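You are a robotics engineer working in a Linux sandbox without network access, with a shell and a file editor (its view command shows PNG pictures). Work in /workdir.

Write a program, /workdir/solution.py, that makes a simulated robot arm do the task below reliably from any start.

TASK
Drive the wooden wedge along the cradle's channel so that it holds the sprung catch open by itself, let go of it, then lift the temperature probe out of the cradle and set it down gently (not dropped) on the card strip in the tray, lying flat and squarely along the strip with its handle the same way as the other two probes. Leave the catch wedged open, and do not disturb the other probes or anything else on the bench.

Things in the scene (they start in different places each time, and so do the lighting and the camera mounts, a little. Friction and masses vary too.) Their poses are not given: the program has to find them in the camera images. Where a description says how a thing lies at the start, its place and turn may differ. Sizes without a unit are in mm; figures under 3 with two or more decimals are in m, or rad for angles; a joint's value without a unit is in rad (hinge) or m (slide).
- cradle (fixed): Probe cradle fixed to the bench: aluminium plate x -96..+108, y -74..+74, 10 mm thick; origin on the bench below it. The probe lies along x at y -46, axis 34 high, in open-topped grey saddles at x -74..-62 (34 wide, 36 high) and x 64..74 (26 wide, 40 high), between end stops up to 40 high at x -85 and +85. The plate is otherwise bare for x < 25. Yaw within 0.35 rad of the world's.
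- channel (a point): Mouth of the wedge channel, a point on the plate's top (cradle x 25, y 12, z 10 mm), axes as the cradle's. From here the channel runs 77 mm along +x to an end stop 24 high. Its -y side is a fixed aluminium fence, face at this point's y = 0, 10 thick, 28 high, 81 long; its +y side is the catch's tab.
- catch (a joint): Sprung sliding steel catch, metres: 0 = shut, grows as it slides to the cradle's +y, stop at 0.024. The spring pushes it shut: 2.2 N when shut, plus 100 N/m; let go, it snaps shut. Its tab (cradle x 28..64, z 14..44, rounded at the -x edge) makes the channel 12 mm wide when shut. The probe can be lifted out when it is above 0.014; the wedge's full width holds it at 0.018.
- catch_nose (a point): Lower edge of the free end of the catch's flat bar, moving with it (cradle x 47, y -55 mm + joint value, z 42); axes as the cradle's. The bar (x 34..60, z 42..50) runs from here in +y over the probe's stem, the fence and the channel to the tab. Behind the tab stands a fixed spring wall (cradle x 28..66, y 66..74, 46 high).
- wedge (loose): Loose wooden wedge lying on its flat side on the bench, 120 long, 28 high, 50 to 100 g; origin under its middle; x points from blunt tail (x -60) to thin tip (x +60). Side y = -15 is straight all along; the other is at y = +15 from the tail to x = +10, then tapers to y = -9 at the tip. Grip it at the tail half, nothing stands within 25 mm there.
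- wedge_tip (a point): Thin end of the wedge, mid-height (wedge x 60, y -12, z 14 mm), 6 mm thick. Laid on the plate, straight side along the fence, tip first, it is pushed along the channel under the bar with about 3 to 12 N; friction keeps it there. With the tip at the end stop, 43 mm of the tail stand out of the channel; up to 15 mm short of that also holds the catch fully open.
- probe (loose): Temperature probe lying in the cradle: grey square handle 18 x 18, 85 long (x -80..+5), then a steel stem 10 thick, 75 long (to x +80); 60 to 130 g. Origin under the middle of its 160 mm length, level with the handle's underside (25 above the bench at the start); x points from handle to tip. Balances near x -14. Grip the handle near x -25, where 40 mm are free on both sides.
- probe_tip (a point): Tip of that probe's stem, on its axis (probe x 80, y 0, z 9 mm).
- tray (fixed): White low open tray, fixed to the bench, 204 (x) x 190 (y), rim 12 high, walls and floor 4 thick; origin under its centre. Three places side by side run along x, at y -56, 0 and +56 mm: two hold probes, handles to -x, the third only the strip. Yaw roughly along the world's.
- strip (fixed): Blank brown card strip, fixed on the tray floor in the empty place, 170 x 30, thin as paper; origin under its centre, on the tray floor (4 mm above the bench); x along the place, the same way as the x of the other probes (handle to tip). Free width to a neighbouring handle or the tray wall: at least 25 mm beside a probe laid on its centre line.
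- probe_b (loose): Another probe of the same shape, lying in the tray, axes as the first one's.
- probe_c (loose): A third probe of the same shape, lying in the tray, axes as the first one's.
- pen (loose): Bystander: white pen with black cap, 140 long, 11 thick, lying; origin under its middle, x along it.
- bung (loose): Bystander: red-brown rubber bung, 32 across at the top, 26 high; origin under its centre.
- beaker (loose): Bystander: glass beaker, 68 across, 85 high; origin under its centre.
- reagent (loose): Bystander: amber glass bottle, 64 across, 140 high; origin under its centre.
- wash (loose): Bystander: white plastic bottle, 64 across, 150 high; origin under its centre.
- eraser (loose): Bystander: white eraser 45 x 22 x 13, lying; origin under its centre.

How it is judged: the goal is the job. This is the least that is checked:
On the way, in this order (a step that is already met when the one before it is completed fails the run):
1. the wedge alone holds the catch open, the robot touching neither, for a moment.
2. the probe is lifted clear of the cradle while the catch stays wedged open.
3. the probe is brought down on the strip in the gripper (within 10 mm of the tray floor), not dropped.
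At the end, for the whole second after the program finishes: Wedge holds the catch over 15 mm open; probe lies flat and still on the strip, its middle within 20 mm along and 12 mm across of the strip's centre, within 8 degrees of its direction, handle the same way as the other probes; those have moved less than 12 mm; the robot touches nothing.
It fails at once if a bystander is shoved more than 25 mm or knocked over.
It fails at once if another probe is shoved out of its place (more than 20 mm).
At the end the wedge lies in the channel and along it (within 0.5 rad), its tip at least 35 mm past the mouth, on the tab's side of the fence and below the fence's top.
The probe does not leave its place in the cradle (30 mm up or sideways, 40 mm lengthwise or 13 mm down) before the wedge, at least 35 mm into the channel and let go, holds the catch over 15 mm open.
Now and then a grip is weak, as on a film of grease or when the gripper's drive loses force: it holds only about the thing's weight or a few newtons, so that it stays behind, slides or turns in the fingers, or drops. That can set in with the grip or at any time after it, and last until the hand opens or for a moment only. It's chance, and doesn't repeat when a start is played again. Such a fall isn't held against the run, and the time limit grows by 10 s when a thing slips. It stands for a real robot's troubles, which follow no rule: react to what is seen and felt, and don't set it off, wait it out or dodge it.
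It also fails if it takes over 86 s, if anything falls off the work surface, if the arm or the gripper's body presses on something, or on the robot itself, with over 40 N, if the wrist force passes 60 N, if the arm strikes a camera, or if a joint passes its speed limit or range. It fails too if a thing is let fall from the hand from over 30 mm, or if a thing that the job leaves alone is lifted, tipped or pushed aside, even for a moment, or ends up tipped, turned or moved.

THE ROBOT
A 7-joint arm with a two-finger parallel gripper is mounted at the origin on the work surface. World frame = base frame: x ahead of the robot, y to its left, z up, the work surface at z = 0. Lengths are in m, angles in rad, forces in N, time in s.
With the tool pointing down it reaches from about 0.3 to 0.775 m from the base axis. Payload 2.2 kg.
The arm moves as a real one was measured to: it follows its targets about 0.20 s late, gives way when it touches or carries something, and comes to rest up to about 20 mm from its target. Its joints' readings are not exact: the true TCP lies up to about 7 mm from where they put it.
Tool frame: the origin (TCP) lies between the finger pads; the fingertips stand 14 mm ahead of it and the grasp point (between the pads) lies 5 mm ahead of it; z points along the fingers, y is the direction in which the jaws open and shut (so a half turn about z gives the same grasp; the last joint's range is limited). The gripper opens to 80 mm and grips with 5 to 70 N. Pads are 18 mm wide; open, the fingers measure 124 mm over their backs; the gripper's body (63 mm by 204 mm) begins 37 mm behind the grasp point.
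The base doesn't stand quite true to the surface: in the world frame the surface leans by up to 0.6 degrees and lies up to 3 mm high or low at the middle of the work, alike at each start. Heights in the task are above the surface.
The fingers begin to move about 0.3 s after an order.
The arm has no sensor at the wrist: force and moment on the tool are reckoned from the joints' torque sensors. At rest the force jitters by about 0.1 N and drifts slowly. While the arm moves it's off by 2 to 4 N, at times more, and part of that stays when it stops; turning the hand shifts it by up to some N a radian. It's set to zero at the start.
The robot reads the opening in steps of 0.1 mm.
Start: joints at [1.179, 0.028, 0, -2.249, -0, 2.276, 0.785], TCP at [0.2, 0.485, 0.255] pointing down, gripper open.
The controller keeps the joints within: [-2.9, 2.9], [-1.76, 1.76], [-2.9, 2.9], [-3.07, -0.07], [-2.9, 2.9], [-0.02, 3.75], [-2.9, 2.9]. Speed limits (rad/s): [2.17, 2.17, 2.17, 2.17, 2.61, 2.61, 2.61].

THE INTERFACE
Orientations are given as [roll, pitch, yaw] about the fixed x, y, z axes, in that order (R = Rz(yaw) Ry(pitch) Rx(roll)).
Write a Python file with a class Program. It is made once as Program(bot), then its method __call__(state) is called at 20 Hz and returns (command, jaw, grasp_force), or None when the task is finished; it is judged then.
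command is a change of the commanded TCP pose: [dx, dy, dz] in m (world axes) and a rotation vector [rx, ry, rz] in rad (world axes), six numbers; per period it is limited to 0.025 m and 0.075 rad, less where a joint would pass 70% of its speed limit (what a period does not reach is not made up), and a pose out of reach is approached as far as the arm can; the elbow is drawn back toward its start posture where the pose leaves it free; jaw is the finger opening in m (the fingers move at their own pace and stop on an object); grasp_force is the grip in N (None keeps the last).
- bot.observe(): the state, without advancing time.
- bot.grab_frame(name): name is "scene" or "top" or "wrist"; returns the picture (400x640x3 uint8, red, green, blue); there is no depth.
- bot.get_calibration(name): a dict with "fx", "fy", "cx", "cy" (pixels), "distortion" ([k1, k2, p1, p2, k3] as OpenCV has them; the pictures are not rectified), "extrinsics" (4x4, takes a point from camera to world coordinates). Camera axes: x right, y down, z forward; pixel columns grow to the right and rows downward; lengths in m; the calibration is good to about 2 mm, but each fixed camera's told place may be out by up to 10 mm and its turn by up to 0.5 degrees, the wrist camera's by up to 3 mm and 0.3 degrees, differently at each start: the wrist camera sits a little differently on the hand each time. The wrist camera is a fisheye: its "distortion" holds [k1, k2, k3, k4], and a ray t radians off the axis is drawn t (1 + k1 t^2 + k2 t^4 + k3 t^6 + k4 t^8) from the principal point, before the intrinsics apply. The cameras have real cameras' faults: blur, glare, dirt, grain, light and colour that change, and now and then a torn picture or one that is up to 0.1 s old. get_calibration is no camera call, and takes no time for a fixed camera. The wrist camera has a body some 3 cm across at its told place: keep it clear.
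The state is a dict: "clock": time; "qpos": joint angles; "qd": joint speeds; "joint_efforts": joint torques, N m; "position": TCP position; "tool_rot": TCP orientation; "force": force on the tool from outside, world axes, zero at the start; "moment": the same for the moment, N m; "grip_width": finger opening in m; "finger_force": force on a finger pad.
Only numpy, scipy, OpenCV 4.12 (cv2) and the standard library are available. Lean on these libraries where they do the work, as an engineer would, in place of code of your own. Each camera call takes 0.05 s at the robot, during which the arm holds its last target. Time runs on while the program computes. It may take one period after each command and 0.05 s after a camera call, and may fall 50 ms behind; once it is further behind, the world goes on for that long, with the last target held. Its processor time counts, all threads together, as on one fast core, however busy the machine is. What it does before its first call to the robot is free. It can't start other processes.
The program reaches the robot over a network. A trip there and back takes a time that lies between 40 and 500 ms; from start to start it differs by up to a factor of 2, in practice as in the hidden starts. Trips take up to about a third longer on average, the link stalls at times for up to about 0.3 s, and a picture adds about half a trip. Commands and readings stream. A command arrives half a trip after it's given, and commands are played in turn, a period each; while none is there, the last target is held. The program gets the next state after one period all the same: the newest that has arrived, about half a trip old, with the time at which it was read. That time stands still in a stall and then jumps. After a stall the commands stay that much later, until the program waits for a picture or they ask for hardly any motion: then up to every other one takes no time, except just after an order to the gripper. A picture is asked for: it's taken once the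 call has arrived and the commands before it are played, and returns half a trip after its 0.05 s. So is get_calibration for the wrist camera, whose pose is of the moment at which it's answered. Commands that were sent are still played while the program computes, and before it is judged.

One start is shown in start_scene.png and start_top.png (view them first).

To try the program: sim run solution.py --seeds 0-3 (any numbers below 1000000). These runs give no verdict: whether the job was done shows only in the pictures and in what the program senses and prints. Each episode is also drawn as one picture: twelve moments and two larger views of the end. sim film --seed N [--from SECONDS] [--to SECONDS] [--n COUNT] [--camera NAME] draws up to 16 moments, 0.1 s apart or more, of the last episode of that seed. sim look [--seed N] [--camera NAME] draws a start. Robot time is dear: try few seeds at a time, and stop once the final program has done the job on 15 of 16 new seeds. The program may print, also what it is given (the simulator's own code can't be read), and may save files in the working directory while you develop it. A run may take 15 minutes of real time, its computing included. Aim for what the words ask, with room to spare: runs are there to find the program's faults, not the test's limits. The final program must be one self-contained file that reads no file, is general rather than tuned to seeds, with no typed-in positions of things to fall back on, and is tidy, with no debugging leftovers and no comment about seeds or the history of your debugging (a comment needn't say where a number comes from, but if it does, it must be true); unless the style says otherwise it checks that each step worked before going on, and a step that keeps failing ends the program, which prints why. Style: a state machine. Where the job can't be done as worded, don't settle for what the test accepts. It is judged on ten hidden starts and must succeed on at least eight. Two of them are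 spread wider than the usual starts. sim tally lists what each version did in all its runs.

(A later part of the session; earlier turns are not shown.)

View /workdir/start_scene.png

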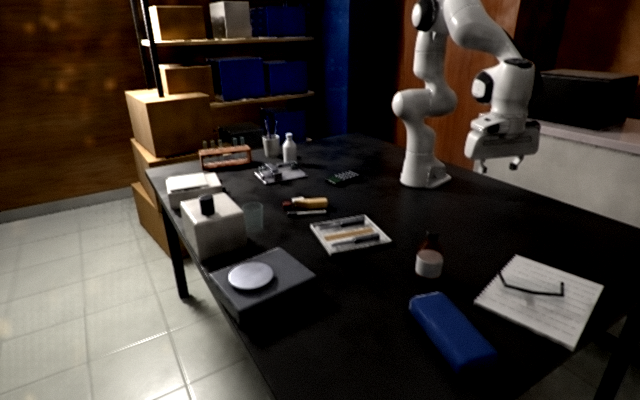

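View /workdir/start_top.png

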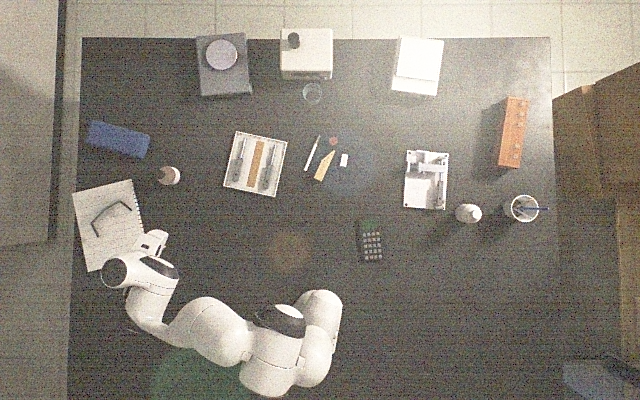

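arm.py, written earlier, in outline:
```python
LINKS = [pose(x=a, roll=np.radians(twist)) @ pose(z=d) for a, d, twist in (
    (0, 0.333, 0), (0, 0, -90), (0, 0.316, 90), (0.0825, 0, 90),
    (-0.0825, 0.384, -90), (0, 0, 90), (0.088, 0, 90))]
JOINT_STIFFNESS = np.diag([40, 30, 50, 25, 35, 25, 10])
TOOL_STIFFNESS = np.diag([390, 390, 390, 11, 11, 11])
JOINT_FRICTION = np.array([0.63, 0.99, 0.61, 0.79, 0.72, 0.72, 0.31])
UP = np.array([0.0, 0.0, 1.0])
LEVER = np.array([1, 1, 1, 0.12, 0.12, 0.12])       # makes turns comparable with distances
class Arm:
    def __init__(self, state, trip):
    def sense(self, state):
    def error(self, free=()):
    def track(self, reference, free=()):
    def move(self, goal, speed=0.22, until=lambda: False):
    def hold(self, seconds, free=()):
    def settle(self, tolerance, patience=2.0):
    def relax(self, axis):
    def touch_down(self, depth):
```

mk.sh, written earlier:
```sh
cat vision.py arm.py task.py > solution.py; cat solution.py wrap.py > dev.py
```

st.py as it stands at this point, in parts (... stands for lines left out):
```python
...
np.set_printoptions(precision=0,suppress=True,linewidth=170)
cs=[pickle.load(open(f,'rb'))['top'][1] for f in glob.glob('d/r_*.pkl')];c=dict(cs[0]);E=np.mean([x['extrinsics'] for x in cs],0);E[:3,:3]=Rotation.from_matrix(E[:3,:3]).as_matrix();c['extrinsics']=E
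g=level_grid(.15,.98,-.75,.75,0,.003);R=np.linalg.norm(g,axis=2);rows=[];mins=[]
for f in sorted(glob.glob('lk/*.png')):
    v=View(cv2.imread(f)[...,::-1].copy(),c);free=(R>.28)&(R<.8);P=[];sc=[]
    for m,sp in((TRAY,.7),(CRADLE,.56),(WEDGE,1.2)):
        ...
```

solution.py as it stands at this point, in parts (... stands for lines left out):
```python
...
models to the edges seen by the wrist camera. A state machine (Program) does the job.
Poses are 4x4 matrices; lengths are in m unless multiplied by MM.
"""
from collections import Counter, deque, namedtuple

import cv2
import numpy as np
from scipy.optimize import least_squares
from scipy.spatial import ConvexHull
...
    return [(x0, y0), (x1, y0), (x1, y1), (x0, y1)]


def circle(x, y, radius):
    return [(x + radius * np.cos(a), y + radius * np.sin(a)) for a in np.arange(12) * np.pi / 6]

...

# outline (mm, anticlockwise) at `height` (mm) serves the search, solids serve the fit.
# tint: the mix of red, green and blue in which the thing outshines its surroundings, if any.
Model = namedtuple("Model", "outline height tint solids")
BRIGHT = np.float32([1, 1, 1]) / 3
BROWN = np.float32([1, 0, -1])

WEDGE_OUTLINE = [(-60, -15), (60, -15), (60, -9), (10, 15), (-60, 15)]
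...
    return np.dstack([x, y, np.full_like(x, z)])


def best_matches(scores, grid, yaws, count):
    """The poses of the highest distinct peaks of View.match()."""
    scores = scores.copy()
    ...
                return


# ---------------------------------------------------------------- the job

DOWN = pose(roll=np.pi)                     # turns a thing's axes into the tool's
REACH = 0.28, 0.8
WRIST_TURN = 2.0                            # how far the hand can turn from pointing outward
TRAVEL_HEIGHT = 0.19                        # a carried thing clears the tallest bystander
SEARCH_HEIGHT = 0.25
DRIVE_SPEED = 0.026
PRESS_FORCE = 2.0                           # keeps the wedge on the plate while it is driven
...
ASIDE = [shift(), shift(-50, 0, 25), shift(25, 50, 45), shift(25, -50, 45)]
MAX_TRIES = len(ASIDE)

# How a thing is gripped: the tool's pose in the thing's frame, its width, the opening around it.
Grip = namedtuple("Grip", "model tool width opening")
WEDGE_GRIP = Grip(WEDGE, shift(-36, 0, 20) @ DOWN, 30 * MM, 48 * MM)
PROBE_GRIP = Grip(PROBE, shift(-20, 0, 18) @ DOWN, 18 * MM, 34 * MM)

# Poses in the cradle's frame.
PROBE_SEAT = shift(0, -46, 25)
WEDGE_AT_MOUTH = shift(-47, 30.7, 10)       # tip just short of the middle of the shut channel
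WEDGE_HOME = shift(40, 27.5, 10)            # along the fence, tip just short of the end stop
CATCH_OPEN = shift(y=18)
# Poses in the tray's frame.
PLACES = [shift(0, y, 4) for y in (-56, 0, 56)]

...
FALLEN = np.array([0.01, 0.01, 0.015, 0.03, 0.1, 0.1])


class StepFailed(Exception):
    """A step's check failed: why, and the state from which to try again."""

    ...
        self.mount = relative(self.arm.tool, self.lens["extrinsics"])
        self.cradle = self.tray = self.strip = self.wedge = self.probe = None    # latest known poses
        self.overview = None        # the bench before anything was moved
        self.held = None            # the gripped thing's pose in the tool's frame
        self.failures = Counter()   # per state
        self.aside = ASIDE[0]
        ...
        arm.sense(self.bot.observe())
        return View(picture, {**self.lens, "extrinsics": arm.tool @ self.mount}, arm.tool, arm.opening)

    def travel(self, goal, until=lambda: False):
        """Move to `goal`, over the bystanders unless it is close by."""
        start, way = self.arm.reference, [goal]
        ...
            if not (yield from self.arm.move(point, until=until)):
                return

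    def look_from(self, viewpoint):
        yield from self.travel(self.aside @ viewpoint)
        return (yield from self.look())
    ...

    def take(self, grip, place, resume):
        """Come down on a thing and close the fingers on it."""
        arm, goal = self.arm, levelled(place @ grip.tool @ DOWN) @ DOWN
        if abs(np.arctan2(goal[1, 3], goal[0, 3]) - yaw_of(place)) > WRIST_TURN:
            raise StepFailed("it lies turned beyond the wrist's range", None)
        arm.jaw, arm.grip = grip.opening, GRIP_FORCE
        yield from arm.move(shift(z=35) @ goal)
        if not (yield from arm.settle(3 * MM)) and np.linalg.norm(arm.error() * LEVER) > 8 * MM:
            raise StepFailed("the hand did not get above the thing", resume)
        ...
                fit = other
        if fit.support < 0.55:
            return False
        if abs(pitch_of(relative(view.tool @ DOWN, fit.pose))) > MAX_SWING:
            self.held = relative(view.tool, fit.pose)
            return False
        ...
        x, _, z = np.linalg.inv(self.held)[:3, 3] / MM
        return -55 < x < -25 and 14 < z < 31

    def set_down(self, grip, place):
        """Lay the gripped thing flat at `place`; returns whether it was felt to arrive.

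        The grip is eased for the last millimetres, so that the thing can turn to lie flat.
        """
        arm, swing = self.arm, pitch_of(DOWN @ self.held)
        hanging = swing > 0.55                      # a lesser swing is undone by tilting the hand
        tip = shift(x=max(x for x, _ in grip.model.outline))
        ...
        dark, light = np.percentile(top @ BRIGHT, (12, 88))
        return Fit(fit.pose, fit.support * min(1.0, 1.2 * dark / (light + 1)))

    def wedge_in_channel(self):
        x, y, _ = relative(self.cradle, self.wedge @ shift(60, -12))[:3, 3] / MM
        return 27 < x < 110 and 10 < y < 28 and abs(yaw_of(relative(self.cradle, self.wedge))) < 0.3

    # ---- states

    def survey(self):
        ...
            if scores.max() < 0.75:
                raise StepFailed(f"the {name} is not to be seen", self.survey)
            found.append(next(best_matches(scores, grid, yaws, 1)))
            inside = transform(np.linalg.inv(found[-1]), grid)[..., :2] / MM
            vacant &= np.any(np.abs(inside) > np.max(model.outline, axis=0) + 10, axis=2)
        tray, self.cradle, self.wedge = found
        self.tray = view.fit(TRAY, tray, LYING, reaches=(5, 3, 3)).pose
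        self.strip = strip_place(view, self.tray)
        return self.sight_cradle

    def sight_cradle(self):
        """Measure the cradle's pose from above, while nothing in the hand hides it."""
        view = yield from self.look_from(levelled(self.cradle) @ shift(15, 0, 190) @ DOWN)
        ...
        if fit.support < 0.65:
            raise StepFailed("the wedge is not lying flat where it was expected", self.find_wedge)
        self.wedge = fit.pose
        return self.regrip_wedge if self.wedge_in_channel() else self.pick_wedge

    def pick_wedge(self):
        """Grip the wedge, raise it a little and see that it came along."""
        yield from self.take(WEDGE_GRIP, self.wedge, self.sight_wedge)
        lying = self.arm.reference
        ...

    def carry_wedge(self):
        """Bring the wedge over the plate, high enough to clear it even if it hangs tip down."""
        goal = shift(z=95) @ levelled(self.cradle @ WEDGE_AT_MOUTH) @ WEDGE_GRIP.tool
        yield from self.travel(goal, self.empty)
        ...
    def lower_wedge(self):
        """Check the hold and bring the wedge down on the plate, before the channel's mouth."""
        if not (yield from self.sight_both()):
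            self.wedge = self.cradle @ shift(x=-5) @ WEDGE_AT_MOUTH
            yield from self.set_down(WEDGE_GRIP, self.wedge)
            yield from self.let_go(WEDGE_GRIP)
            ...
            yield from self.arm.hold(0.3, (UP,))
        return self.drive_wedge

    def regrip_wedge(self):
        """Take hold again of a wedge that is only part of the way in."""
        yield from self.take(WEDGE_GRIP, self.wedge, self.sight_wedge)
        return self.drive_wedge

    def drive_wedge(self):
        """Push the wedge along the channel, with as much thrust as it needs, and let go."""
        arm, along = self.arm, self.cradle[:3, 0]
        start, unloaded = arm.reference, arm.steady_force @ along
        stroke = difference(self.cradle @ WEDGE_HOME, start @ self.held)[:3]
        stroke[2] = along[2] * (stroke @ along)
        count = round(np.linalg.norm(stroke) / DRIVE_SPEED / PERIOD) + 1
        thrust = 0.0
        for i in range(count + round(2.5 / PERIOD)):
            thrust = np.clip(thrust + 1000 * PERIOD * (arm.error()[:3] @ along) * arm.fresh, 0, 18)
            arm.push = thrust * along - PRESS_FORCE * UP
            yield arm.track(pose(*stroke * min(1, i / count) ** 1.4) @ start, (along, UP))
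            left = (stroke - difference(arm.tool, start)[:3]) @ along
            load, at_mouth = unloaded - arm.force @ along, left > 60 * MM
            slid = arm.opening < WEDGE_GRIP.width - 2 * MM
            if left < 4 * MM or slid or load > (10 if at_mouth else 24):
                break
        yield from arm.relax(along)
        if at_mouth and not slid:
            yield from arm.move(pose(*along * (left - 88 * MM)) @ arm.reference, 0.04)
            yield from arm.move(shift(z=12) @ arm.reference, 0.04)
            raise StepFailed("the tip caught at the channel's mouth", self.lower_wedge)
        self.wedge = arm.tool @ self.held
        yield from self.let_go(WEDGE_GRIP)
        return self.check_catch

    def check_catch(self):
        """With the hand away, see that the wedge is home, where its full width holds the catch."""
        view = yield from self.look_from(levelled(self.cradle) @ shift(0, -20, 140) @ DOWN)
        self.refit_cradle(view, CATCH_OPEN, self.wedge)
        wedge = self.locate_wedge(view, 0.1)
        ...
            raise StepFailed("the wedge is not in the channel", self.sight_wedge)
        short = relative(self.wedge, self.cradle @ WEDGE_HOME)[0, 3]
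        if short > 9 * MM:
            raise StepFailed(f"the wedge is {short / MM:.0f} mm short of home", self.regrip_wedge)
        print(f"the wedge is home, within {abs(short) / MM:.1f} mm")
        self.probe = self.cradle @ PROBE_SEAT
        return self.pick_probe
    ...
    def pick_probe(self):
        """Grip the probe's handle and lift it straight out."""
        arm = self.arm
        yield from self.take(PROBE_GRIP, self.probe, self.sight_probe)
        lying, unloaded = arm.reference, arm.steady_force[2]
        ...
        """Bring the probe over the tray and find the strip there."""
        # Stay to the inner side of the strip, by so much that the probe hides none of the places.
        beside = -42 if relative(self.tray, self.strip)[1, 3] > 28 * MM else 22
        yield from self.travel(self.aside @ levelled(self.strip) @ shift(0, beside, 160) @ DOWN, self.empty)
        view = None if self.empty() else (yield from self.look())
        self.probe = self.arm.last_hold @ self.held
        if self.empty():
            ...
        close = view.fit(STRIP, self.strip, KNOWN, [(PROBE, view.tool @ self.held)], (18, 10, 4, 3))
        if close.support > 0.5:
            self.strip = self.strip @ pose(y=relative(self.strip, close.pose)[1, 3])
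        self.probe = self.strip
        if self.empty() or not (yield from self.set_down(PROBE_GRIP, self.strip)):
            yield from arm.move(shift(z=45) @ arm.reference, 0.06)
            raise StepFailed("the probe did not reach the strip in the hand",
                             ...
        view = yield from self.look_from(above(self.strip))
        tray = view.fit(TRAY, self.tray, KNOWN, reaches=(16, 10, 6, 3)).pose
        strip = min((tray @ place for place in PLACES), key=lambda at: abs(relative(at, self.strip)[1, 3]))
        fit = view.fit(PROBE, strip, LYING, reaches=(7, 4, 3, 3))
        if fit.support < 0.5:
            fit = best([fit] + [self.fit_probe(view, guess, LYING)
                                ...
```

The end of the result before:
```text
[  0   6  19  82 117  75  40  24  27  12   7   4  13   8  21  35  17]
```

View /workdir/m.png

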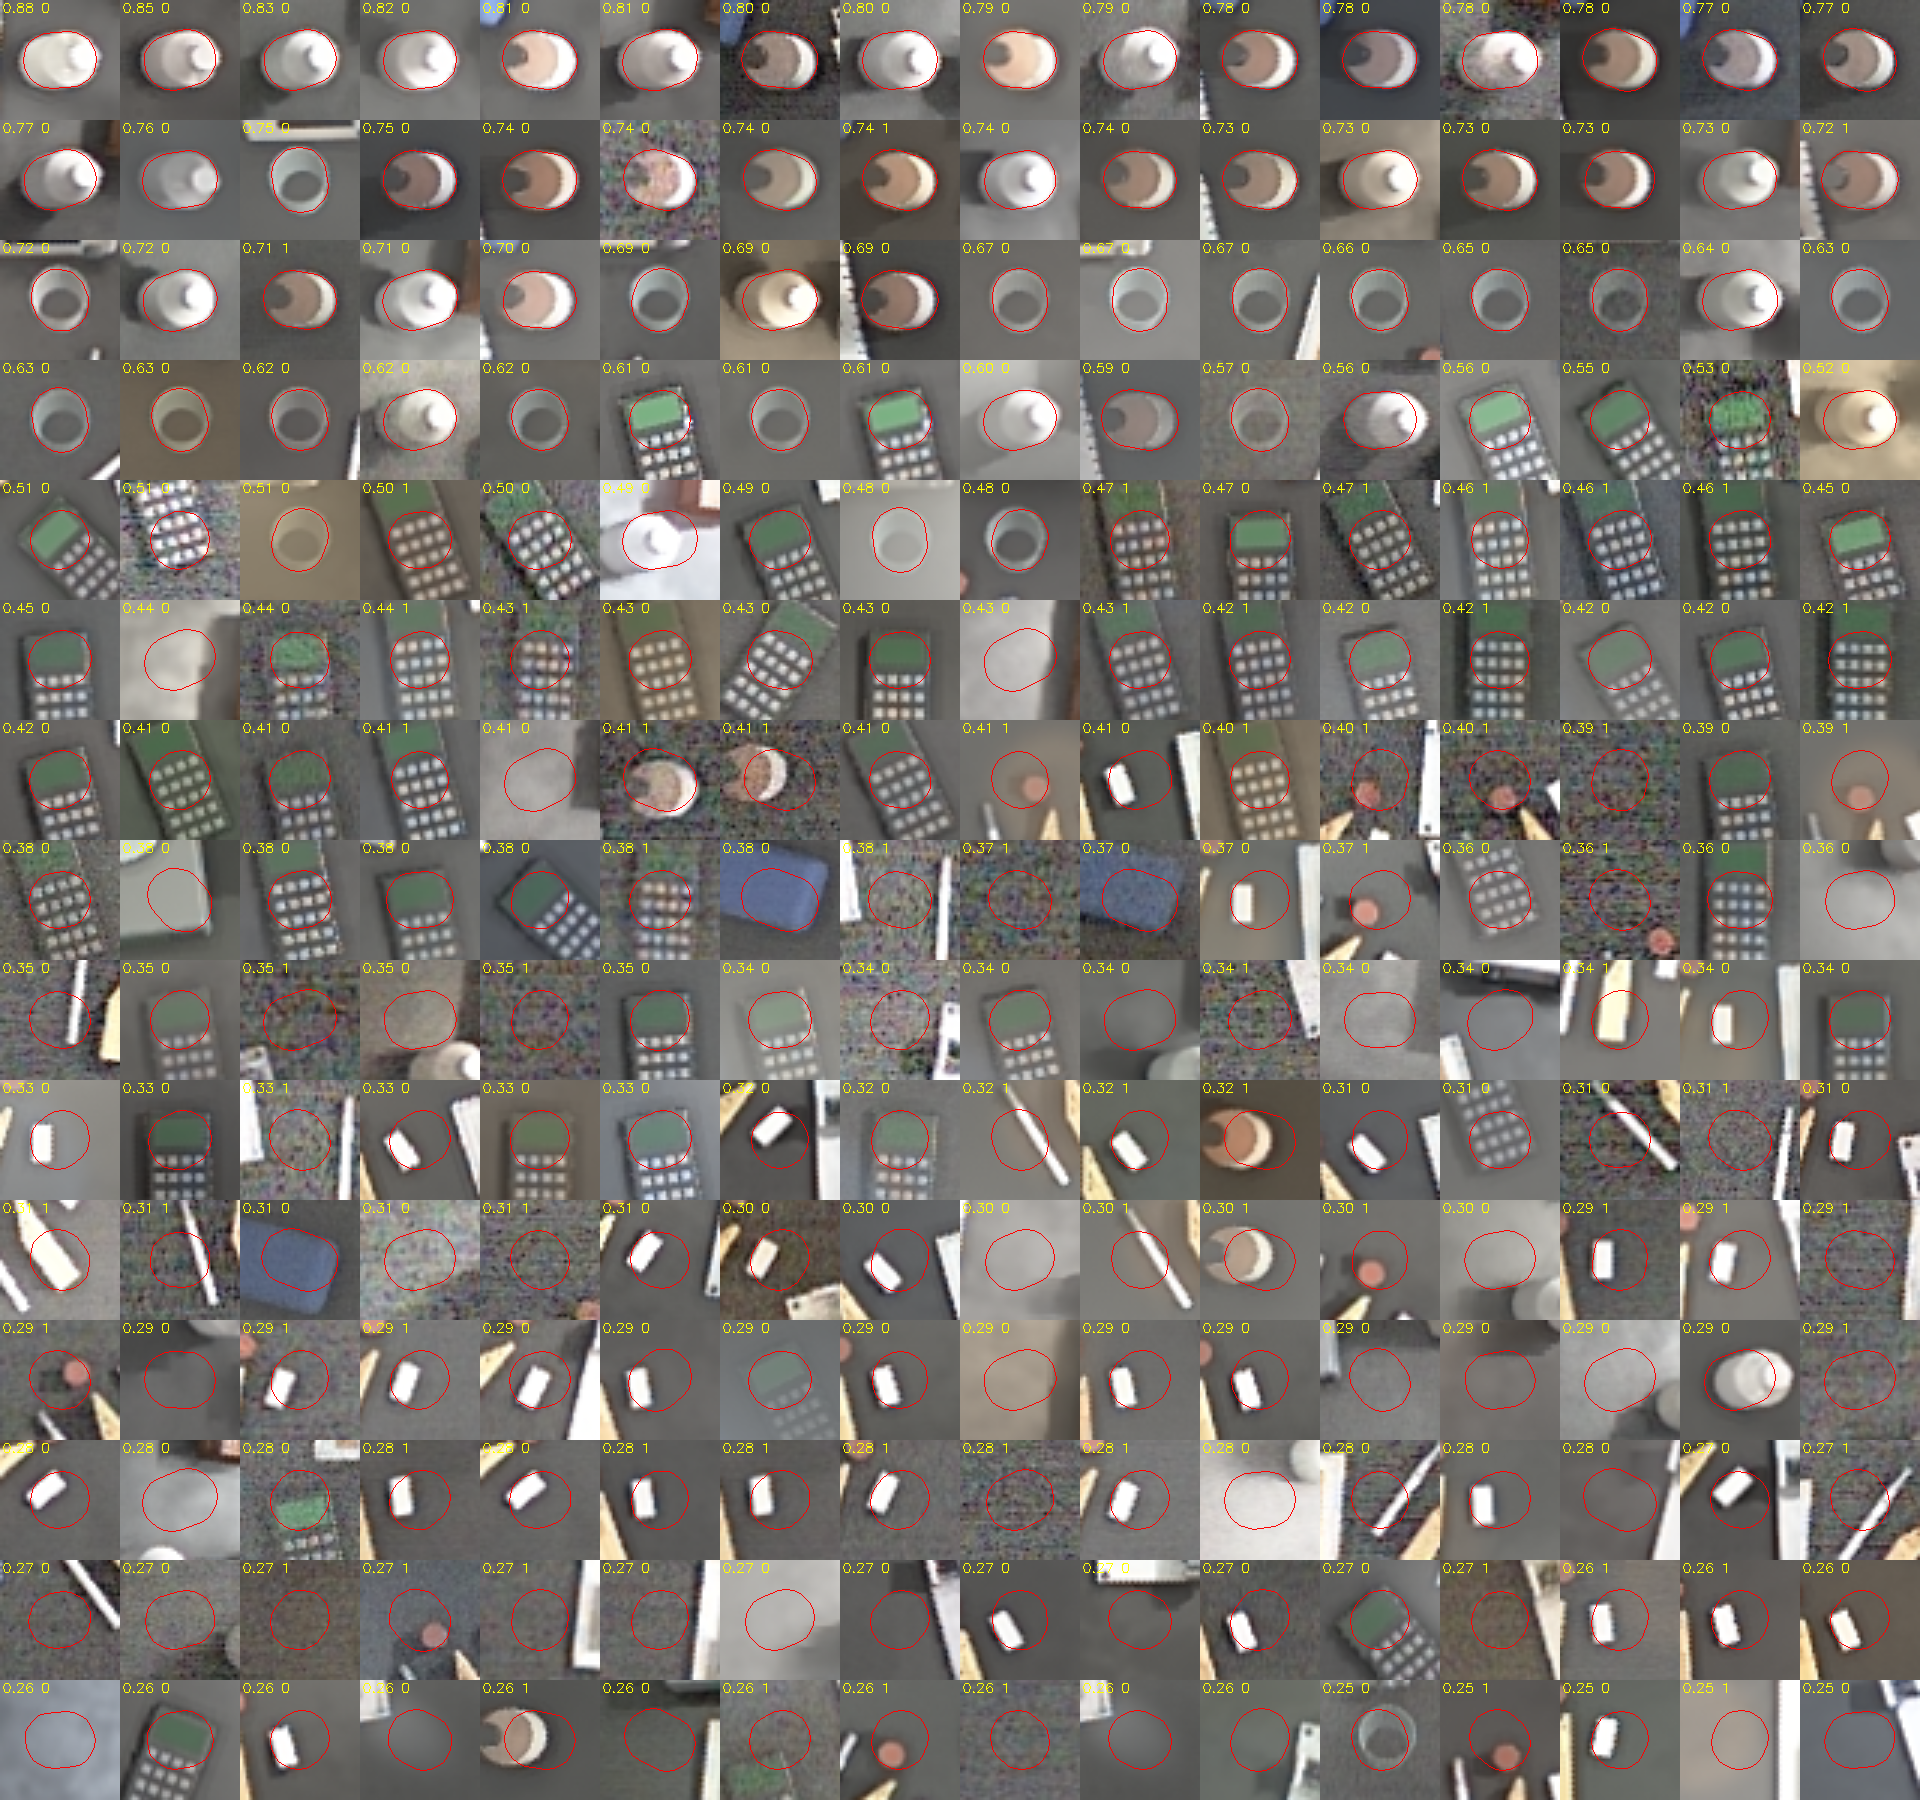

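```bash
cd /workdir; cp task.py task_v1.py; python3 - <<'E' && sh mk.sh
def rep(a,b):
    global s
    assert a in s,a
    s=s.replace(a,b)
def cut(a,b,new):
    global s
    i=s.index(a);j=s.index(b,i) if b else len(s);s=s[:i]+new+s[j:]
s=open('task.py').read()
cut("# How a thing is gripped","# Poses in the cradle","")
cut("WEDGE_AT_MOUTH =","WEDGE_HOME =","CHANNEL_LINE = shift(0, 30.7, 10)           # a wedge along it points at the middle of the shut channel\n")
rep("SEARCH_HEIGHT = 0.25","CLEAR_HEIGHT = 0.15                         # the hand's body clears it, even when tilted\nSEARCH_HEIGHT = 0.25")
rep("# Poses in the tray's frame.","""# The tool in the wedge's frame, pushing its tail with shut fingers. The hand is turned so that its
# body lies along the channel, and tilted to draw the camera in.
PUSHER = shift(-72, -6, 28) @ pose(pitch=-0.35, yaw=np.pi / 2) @ DOWN
# Poses in the tray's frame.""")
rep("# ---------------------------------------------------------------- the job","# ---------------------------------------------------------------- settings of the job")
rep("class StepFailed(",'''# ---------------------------------------------------------------- keeping clear of tall bystanders

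HAND_CENTRE = np.array([0, 0, -66]) * MM    # the hand's body as a box in the tool's frame,
HAND_SIZE = np.array([25, 103, 34]) * MM    # in half sizes; its ends are thinner than its middle
BOTTLE = np.array([(z, 33) for z in range(30, 96, 13)] + [(135, 17)]) * MM      # spheres: height, radius
MARGIN = 10 * MM

# How a thing is gripped: the tool's pose in the thing's frame, its width, the opening around it.
Grip = namedtuple("Grip", "model tool width opening")


def tall_beside(top, spot, occupied):
    """Positions of bottles and beakers on either side of a work spot, from the top camera."""
    for side in (-1, 1):
        x, y, _ = transform(spot, (-0.02, side * 0.15, 0))
        lean = ((x, y) - top.camera[:2, 3]) / top.camera[2, 3]
        outline = [point + 35 * lean * np.sign(lean @ point) for point in circle(0, 0, 33, 24)]
        grid = level_grid(x - 0.22, x + 0.22, y - 0.16, y + 0.16, 0.0, 3 * MM)
        scores = top.match(Model(outline, 45, BRIGHT, None), grid, np.zeros(1))[0]
        for model, place in occupied:
            scores *= outside(model, place, grid, 35)
        peaks = (scores > 0.55) & (scores == cv2.dilate(scores, np.ones((21, 21))))
        yield from grid[peaks][:, :2]


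def clearance(tool, tall):
    """Gap between the hand's body and the nearest tall bystander, as far as it matters."""
    gap = MARGIN
    for x, y in tall:
        centres = transform(np.linalg.inv(tool), [(x, y, z) for z in BOTTLE[:, 0]])
        beyond = np.maximum(np.abs(centres - HAND_CENTRE) - HAND_SIZE, 0)
        gap = min(gap, *(np.linalg.norm(beyond, axis=1) - BOTTLE[:, 1]))
    return gap


def tilted_grip(x, z, tilt):
    """The tool with its grasp point at (x, z) mm of a thing, raised to keep tilted fingertips up."""
    return shift(x, 0, z + 5 * abs(tilt)) @ pose(pitch=tilt) @ shift(z=5) @ DOWN


def plan_wedge(wedge, cradle, tall):
    """The wedge's grip, and from where to where in the cradle it can be driven in that grip."""
    home, plans = round(WEDGE_HOME[0, 3] / MM), []
    for x, tilt, start in product((-36, -50, -20, -5), (0, -0.2, -0.4, 0.3), (-47, -40, -60, -72, -82)):
        tool = tilted_grip(x, 15, tilt)
        stations = np.linspace(start, home if x < -30 and tilt <= 0 else -15, 16)
        gaps = np.array([clearance(cradle @ shift(at) @ CHANNEL_LINE @ tool, tall) for at in stations])
        end = stations[np.logical_and.accumulate(gaps >= gaps[0])][-1]
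        gap = min(gaps[0], clearance(wedge @ tool, tall))
        unguided = max(0, -26 - end)        # to be pushed before the channel guides the tip
        oddness = 10 * abs(tilt) + 0.1 * abs(x + 36) + 0.1 * abs(start + 47)
        plans.append((-4 * gap / MM + 12 * (end < home) + 0.5 * unguided + oddness, tool, start, end))
        if gap >= MARGIN and end == home and not oddness:
            break
    _, tool, start, end = min(plans, key=lambda plan: plan[0])
    return (Grip(WEDGE, tool, 30 * MM, 48 * MM), shift(start) @ CHANNEL_LINE,
            WEDGE_HOME if end == home else shift(end) @ CHANNEL_LINE)


def plan_probe(seat, strip, tall):
    """The probe's grip, and its place in the strip's frame."""
    plans = []
    for x, tilt, along in product((-20, -34, -48, -10), (0, -0.25, -0.5, 0.4), (0, -6, 6)):
        tool = tilted_grip(x, 13, tilt)
        gap = min(clearance(seat @ tool, tall), clearance(strip @ shift(along) @ tool, tall))
        plans.append((-4 * gap / MM + 10 * abs(tilt) + 0.1 * abs(x + 20) + abs(along), tool, along))
    _, tool, along = min(plans, key=lambda plan: plan[0])
    return Grip(PROBE, tool, 18 * MM, 34 * MM), shift(along)


# ---------------------------------------------------------------- the state machine

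class StepFailed(''')
rep("        self.held = None ","""        self.tall = []              # positions of the tall bystanders near the work
        self.wedge_grip = self.stroke_start = self.stroke_end = None    # see plan_wedge
        self.probe_grip = self.probe_place = None                       # see plan_probe
        self.held = None """)
cut("    def travel(","    def look_from",'''    def crowded(self, tool):
        return tool[2, 3] < CLEAR_HEIGHT and any(np.linalg.norm(tool[:2, 3] - at) < 0.18 for at in self.tall)

    def approach(self, goal, speed=0.22, until=lambda: False):
        """Move to a nearby goal; beside a tall bystander, come down on it slowly and vertically."""
        arm = self.arm
        if self.crowded(goal) and goal[2, 3] < min(0.135, arm.reference[2, 3] - 0.03):
            yield from arm.move(at_height(goal, min(CLEAR_HEIGHT, arm.reference[2, 3] + 0.02)), until=until)
            yield from arm.settle(4 * MM, patience=1.0)
            speed = min(speed, 0.07)
        return (yield from arm.move(goal, speed, until))

    def travel(self, goal, until=lambda: False):
        """Move to `goal`, over the bystanders unless it is close by."""
        arm, start = self.arm, self.arm.reference
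        if self.crowded(start):
            yield from arm.move(at_height(start, CLEAR_HEIGHT), 0.08, until)
        if np.linalg.norm(difference(goal, start)[:2]) > 0.12:
            for end in (start, goal):
                if end[2, 3] < TRAVEL_HEIGHT:
                    yield from arm.move(at_height(end, TRAVEL_HEIGHT), until=until)
        if not until():
            yield from self.approach(goal, until=until)

''')
rep("levelled(place @ grip.tool @ DOWN) @ DOWN","levelled(place) @ grip.tool")
rep("arm.move(shift(z=35) @ goal)","self.approach(shift(z=35) @ goal)")
cut("        if abs(pitch_of(relative(view.tool @ DOWN","    def set_down","""        planned = view.tool @ np.linalg.inv(self.wedge_grip.tool)
        if abs(pitch_of(relative(planned, fit.pose))) > MAX_SWING:
            self.held = relative(view.tool, fit.pose)
            return False
        # A small swing is hard to tell from noise, and it goes when the wedge is set down.
        fit = view.fit(WEDGE, planned @ levelled(relative(planned, fit.pose)), HELD)
        self.held = relative(view.tool, fit.pose)
        x, _, z = relative(planned, fit.pose)[:3, 3] / MM
        return abs(x) < 11 and -11 < z < 6

""")
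rep("pitch_of(DOWN @ self.held)","pitch_of(grip.tool @ self.held)")
cut("    def wedge_in_channel","    # ---- states",'''    def wedge_in_line(self):
        """Whether the wedge's tip is in the channel, or aimed so that a push takes it there."""
        tip = relative(self.cradle, self.wedge @ shift(60, -12))
        (x, y, _), turn = tip[:3, 3] / MM, abs(yaw_of(tip))
        if x > 27:
            return x < 110 and 10 < y < 28 and turn < 0.3
        return x > -30 and 16 < y < 24 and turn < 0.06

    def shove(self, goal, gripping):
        """Move the wedge along the channel to `goal` with as much thrust as it needs.

        Returns False if its tip caught at the mouth.
        """
        arm, along = self.arm, self.cradle[:3, 0]
        start, unloaded = arm.reference, arm.steady_force @ along
        stroke = difference(self.cradle @ goal, start @ self.held)[:3]
        stroke[2] = along[2] * (stroke @ along)
        count = round(np.linalg.norm(stroke) / DRIVE_SPEED / PERIOD) + 1
        thrust, free = 0.0, (along, UP) if gripping else (along,)
        for i in range(count + round(2.5 / PERIOD)):
            thrust = np.clip(thrust + 1000 * PERIOD * (arm.error()[:3] @ along) * arm.fresh, 0, 18)
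            arm.push = thrust * along - gripping * PRESS_FORCE * UP
            yield arm.track(pose(*stroke * min(1, i / count) ** 1.4) @ start, free)
            self.wedge = arm.tool @ self.held
            depth = relative(self.cradle, self.wedge)[0, 3]
            arrived, at_mouth = depth > goal[0, 3] - 4 * MM, depth < -20 * MM
            slid = gripping and arm.opening < self.wedge_grip.width - 2 * MM
            if arrived or slid or unloaded - arm.force @ along > (10 if at_mouth else 24):
                break
        yield from arm.relax(along)
        return arrived or slid or not at_mouth

''')
cut("            inside = transform(np.linalg.inv(found","        tray, self.cradle","            vacant &= outside(model, found[-1], grid, 10)\n")
rep("""        return self.sight_cradle

""",'''        return self.plan

    def plan(self):
        """Choose grips that keep the hand's body off the tall bystanders.

        All is measured in the top picture, so that the error of that camera's place cancels.
        """
        top = self.top
        tray, cradle = (top.fit(model, next(top.search(model, near, 0.045, 0.2, 1)), LYING, (), (3, 2)).pose
                        for model, near in ((TRAY, self.tray), (CRADLE, self.cradle)))
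        wedge, strip = (tray @ relative(self.tray, thing) for thing in (self.wedge, self.strip))
        occupied = [(TRAY, tray), (CRADLE, cradle), (WEDGE, wedge)]
        self.tall = [at for _, spot in occupied for at in tall_beside(top, spot, occupied)]
        self.wedge_grip, self.stroke_start, self.stroke_end = plan_wedge(wedge, cradle, self.tall)
        self.probe_grip, self.probe_place = plan_probe(cradle @ PROBE_SEAT, strip, self.tall)
        return self.sight_cradle

''')
cut("    def regrip_wedge","    def check_catch",'''    def drive_wedge(self):
        """Drive the gripped wedge as far as there is room for the hand, and let go."""
        arm, start = self.arm, self.arm.reference
        if not (yield from self.shove(self.stroke_end, gripping=True)):
            yield from arm.move(start, 0.04)
            yield from arm.move(shift(z=12) @ start, 0.04)
            raise StepFailed("the tip caught at the channel's mouth", self.lower_wedge)
        yield from self.let_go(self.wedge_grip)
        return self.check_catch if self.stroke_end is WEDGE_HOME else self.sight_wedge

    def push_wedge(self):
        """Push a wedge that is not yet home by its tail, with the hand turned along the channel."""
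        arm = self.arm
        arm.jaw, self.held = 0.0, np.linalg.inv(PUSHER)
        tail = self.on_surface(self.wedge) @ shift(x=-60)
        behind = pose(*tail[:3, 3], yaw=yaw_of(self.cradle)) @ shift(x=60 - 12) @ PUSHER
        yield from arm.move(at_height(behind, CLEAR_HEIGHT))
        yield from arm.move(shift(z=25) @ behind, 0.12)
        yield from arm.settle(4 * MM, patience=1.0)
        yield from arm.move(behind, 0.04)
        yield from arm.settle(1.5 * MM, patience=1.3)
        entered = yield from self.shove(WEDGE_HOME, gripping=False)
        yield from arm.move(pose(*self.cradle[:3, 0] * -10 * MM) @ arm.reference, 0.03)
        yield from arm.move(at_height(arm.reference, CLEAR_HEIGHT), 0.1)
        if not entered:
            raise StepFailed("the tip caught at the channel's mouth", self.sight_wedge)
        return self.check_catch

''')
s=s.replace("regrip_wedge","push_wedge").replace("wedge_in_channel","wedge_in_line").replace("WEDGE_GRIP","self.wedge_grip").replace("PROBE_GRIP","self.probe_grip")
rep("shift(x=-5) @ WEDGE_AT_MOUTH","WEDGE_AT_MOUTH");s=s.replace("WEDGE_AT_MOUTH","self.stroke_start")
rep("arm.move(shift(z=40) @ self.strip @ self.probe_grip.tool, 0.12, self.empty)","self.approach(shift(z=40) @ self.strip @ self.probe_place @ self.probe_grip.tool,\n                                 0.12, self.empty)")
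rep("        self.probe = self.strip\n","        self.probe = self.strip @ self.probe_place\n");rep("self.probe_grip, self.strip))","self.probe_grip, self.probe))")
rep("view.fit(PROBE, strip, LYING","view.fit(PROBE, strip @ self.probe_place, LYING")
rep("        yield from self.travel(self.aside @ levelled(self.strip) @ shift(0, beside, 160) @ DOWN, self.empty)\n","""        tilt = pitch_of(self.probe_grip.tool @ DOWN)
        viewpoint = levelled(self.strip) @ shift(100 * tilt, beside, 160) @ pose(pitch=tilt) @ DOWN
        yield from self.travel(self.aside @ viewpoint, self.empty)
""")
rep("        return self.push_wedge if self.wedge_in_line() else self.pick_wedge","""        entered = relative(self.cradle, self.wedge)[0, 3] > -32 * MM
        push_planned = self.stroke_end is not WEDGE_HOME and not self.failures[self.push_wedge]
        return self.push_wedge if self.wedge_in_line() and (entered or push_planned) else self.pick_wedge""")
rep('mm short of home", self.push_wedge)','mm short of home",\n                             self.push_wedge if short < 72 * MM else self.sight_wedge)')
open('task.py','w').write(s)
s=open('vision.py').read()
rep("namedtuple\n\nimport cv2","namedtuple\nfrom itertools import product\n\nimport cv2")
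cut("def circle","def prism","""def circle(x, y, radius, count=12):
    return [(x + radius * np.cos(a), y + radius * np.sin(a)) for a in np.arange(count) * 2 * np.pi / count]


""")
rep("def best_matches",'''def outside(model, place, grid, margin):
    """Which points of the grid lie more than `margin` mm outside the thing's bounding box."""
    local = transform(np.linalg.inv(place), grid)[..., :2] / MM
    return np.any(np.abs(local) > np.max(model.outline, axis=0) + margin, axis=2)


def best_matches''')
open('vision.py','w').write(s)
s=open('task.py').read()
rep("""self.tall)
        return self.sight_cradle""","""self.tall)
        yield from self.arm.hold(PERIOD)
        return self.sight_cradle""")
open('task.py','w').write(s)
E
cat > st3.py <<'E'
exec(open('st.py').read().split("for f in sorted(glob.glob('lk")[0])
import solution,time,types
def rep(n,P):
    t=time.time();P.arm=types.SimpleNamespace(hold=lambda x:());list(P.plan());t=time.time()-t
    d=lambda g:'x %.0f tilt %.2f'%((g.tool@shift(z=5))[0,3]*1e3,pitch_of(g.tool@DOWN))
    solution.MARGIN=.05;gaps=np.array([clearance(T,P.tall) for T in(P.wedge@P.wedge_grip.tool,P.cradle@P.stroke_start@P.wedge_grip.tool,P.cradle@P.stroke_end@P.wedge_grip.tool,P.cradle@PROBE_SEAT@P.probe_grip.tool,P.strip@P.probe_place@P.probe_grip.tool)])*1e3;solution.MARGIN=.01
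    o='W %s %.0f..%.0f | P %s %.0f'%(d(P.wedge_grip),P.stroke_start[0,3]*1e3,P.stroke_end[0,3]*1e3,d(P.probe_grip),P.probe_place[0,3]*1e3)
    if o.replace('-0.00','0.00')!='W x -36 tilt 0.00 -47..40 | P x -20 tilt 0.00 0':print(n,o,gaps,'%.2fs'%t)
for f in sorted(glob.glob('lk/*.png')):
    P=Program.__new__(Program);v=P.top=View(cv2.imread(f)[...,::-1].copy(),c);free=(R>.28)&(R<.8)&(abs(g[...,1])<.5);Q=[]
    for m,sp in((TRAY,.7),(CRADLE,.56),(WEDGE,1.2)):
        y=np.arange(-sp,sp+.01,.035);Q.append(next(best_matches(v.match(m,g,y)*free,g,y,1)));free&=outside(m,Q[-1],g,20)
    P.tray,P.cradle,P.wedge=Q;P.strip=strip_place(v,P.tray);rep(f,P)
E
python3 st3.py; awk 'length>112' solution.py
```

```text
lk/309.png W x -36 tilt -0.00 -47..40 | P x -48 tilt -0.00 0 [41. 50. 50. 50. 20.] 0.09s
lk/408.png W x -5 tilt 0.30 -47..-15 | P x -20 tilt -0.00 0 [50. 11. 33. 50. 50.] 0.18s
lk/413.png W x -50 tilt -0.40 -82..-82 | P x -20 tilt -0.00 0 [50. 16. 16. 50. 50.] 0.13s
lk/416.png W x -36 tilt -0.00 -47..-24 | P x -20 tilt -0.00 0 [50. 29.  9. 50. 49.] 0.20s
lk/420.png W x -50 tilt -0.40 -60..-27 | P x -20 tilt -0.00 0 [50. 44. 11. 50. 50.] 0.19s
lk/422.png W x -36 tilt -0.00 -47..40 | P x -48 tilt -0.00 0 [50. 50. 50. 50. 10.] 0.09s
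lk/428.png W x -36 tilt -0.00 -47..40 | P x -34 tilt -0.00 0 [50. 50. 50. 50. 18.] 0.08s
lk/437.png W x -50 tilt -0.00 -47..40 | P x -20 tilt -0.00 0 [50. 50. 12. 50. 50.] 0.19s
lk/451.png W x -36 tilt -0.00 -47..40 | P x -10 tilt -0.00 0 [50. 50. 50. 18. 50.] 0.08s
lk/454.png W x -36 tilt -0.00 -47..40 | P x -48 tilt -0.00 0 [50. 50. 50. 11. 50.] 0.09s
lk/457.png W x -36 tilt -0.00 -47..40 | P x -48 tilt -0.25 0 [50. 40. 14. 50.  8.] 0.08s
lk/478.png W x -36 tilt -0.00 -47..40 | P x -48 tilt -0.25 0 [50. 50. 50. 50. 13.] 0.09s
```

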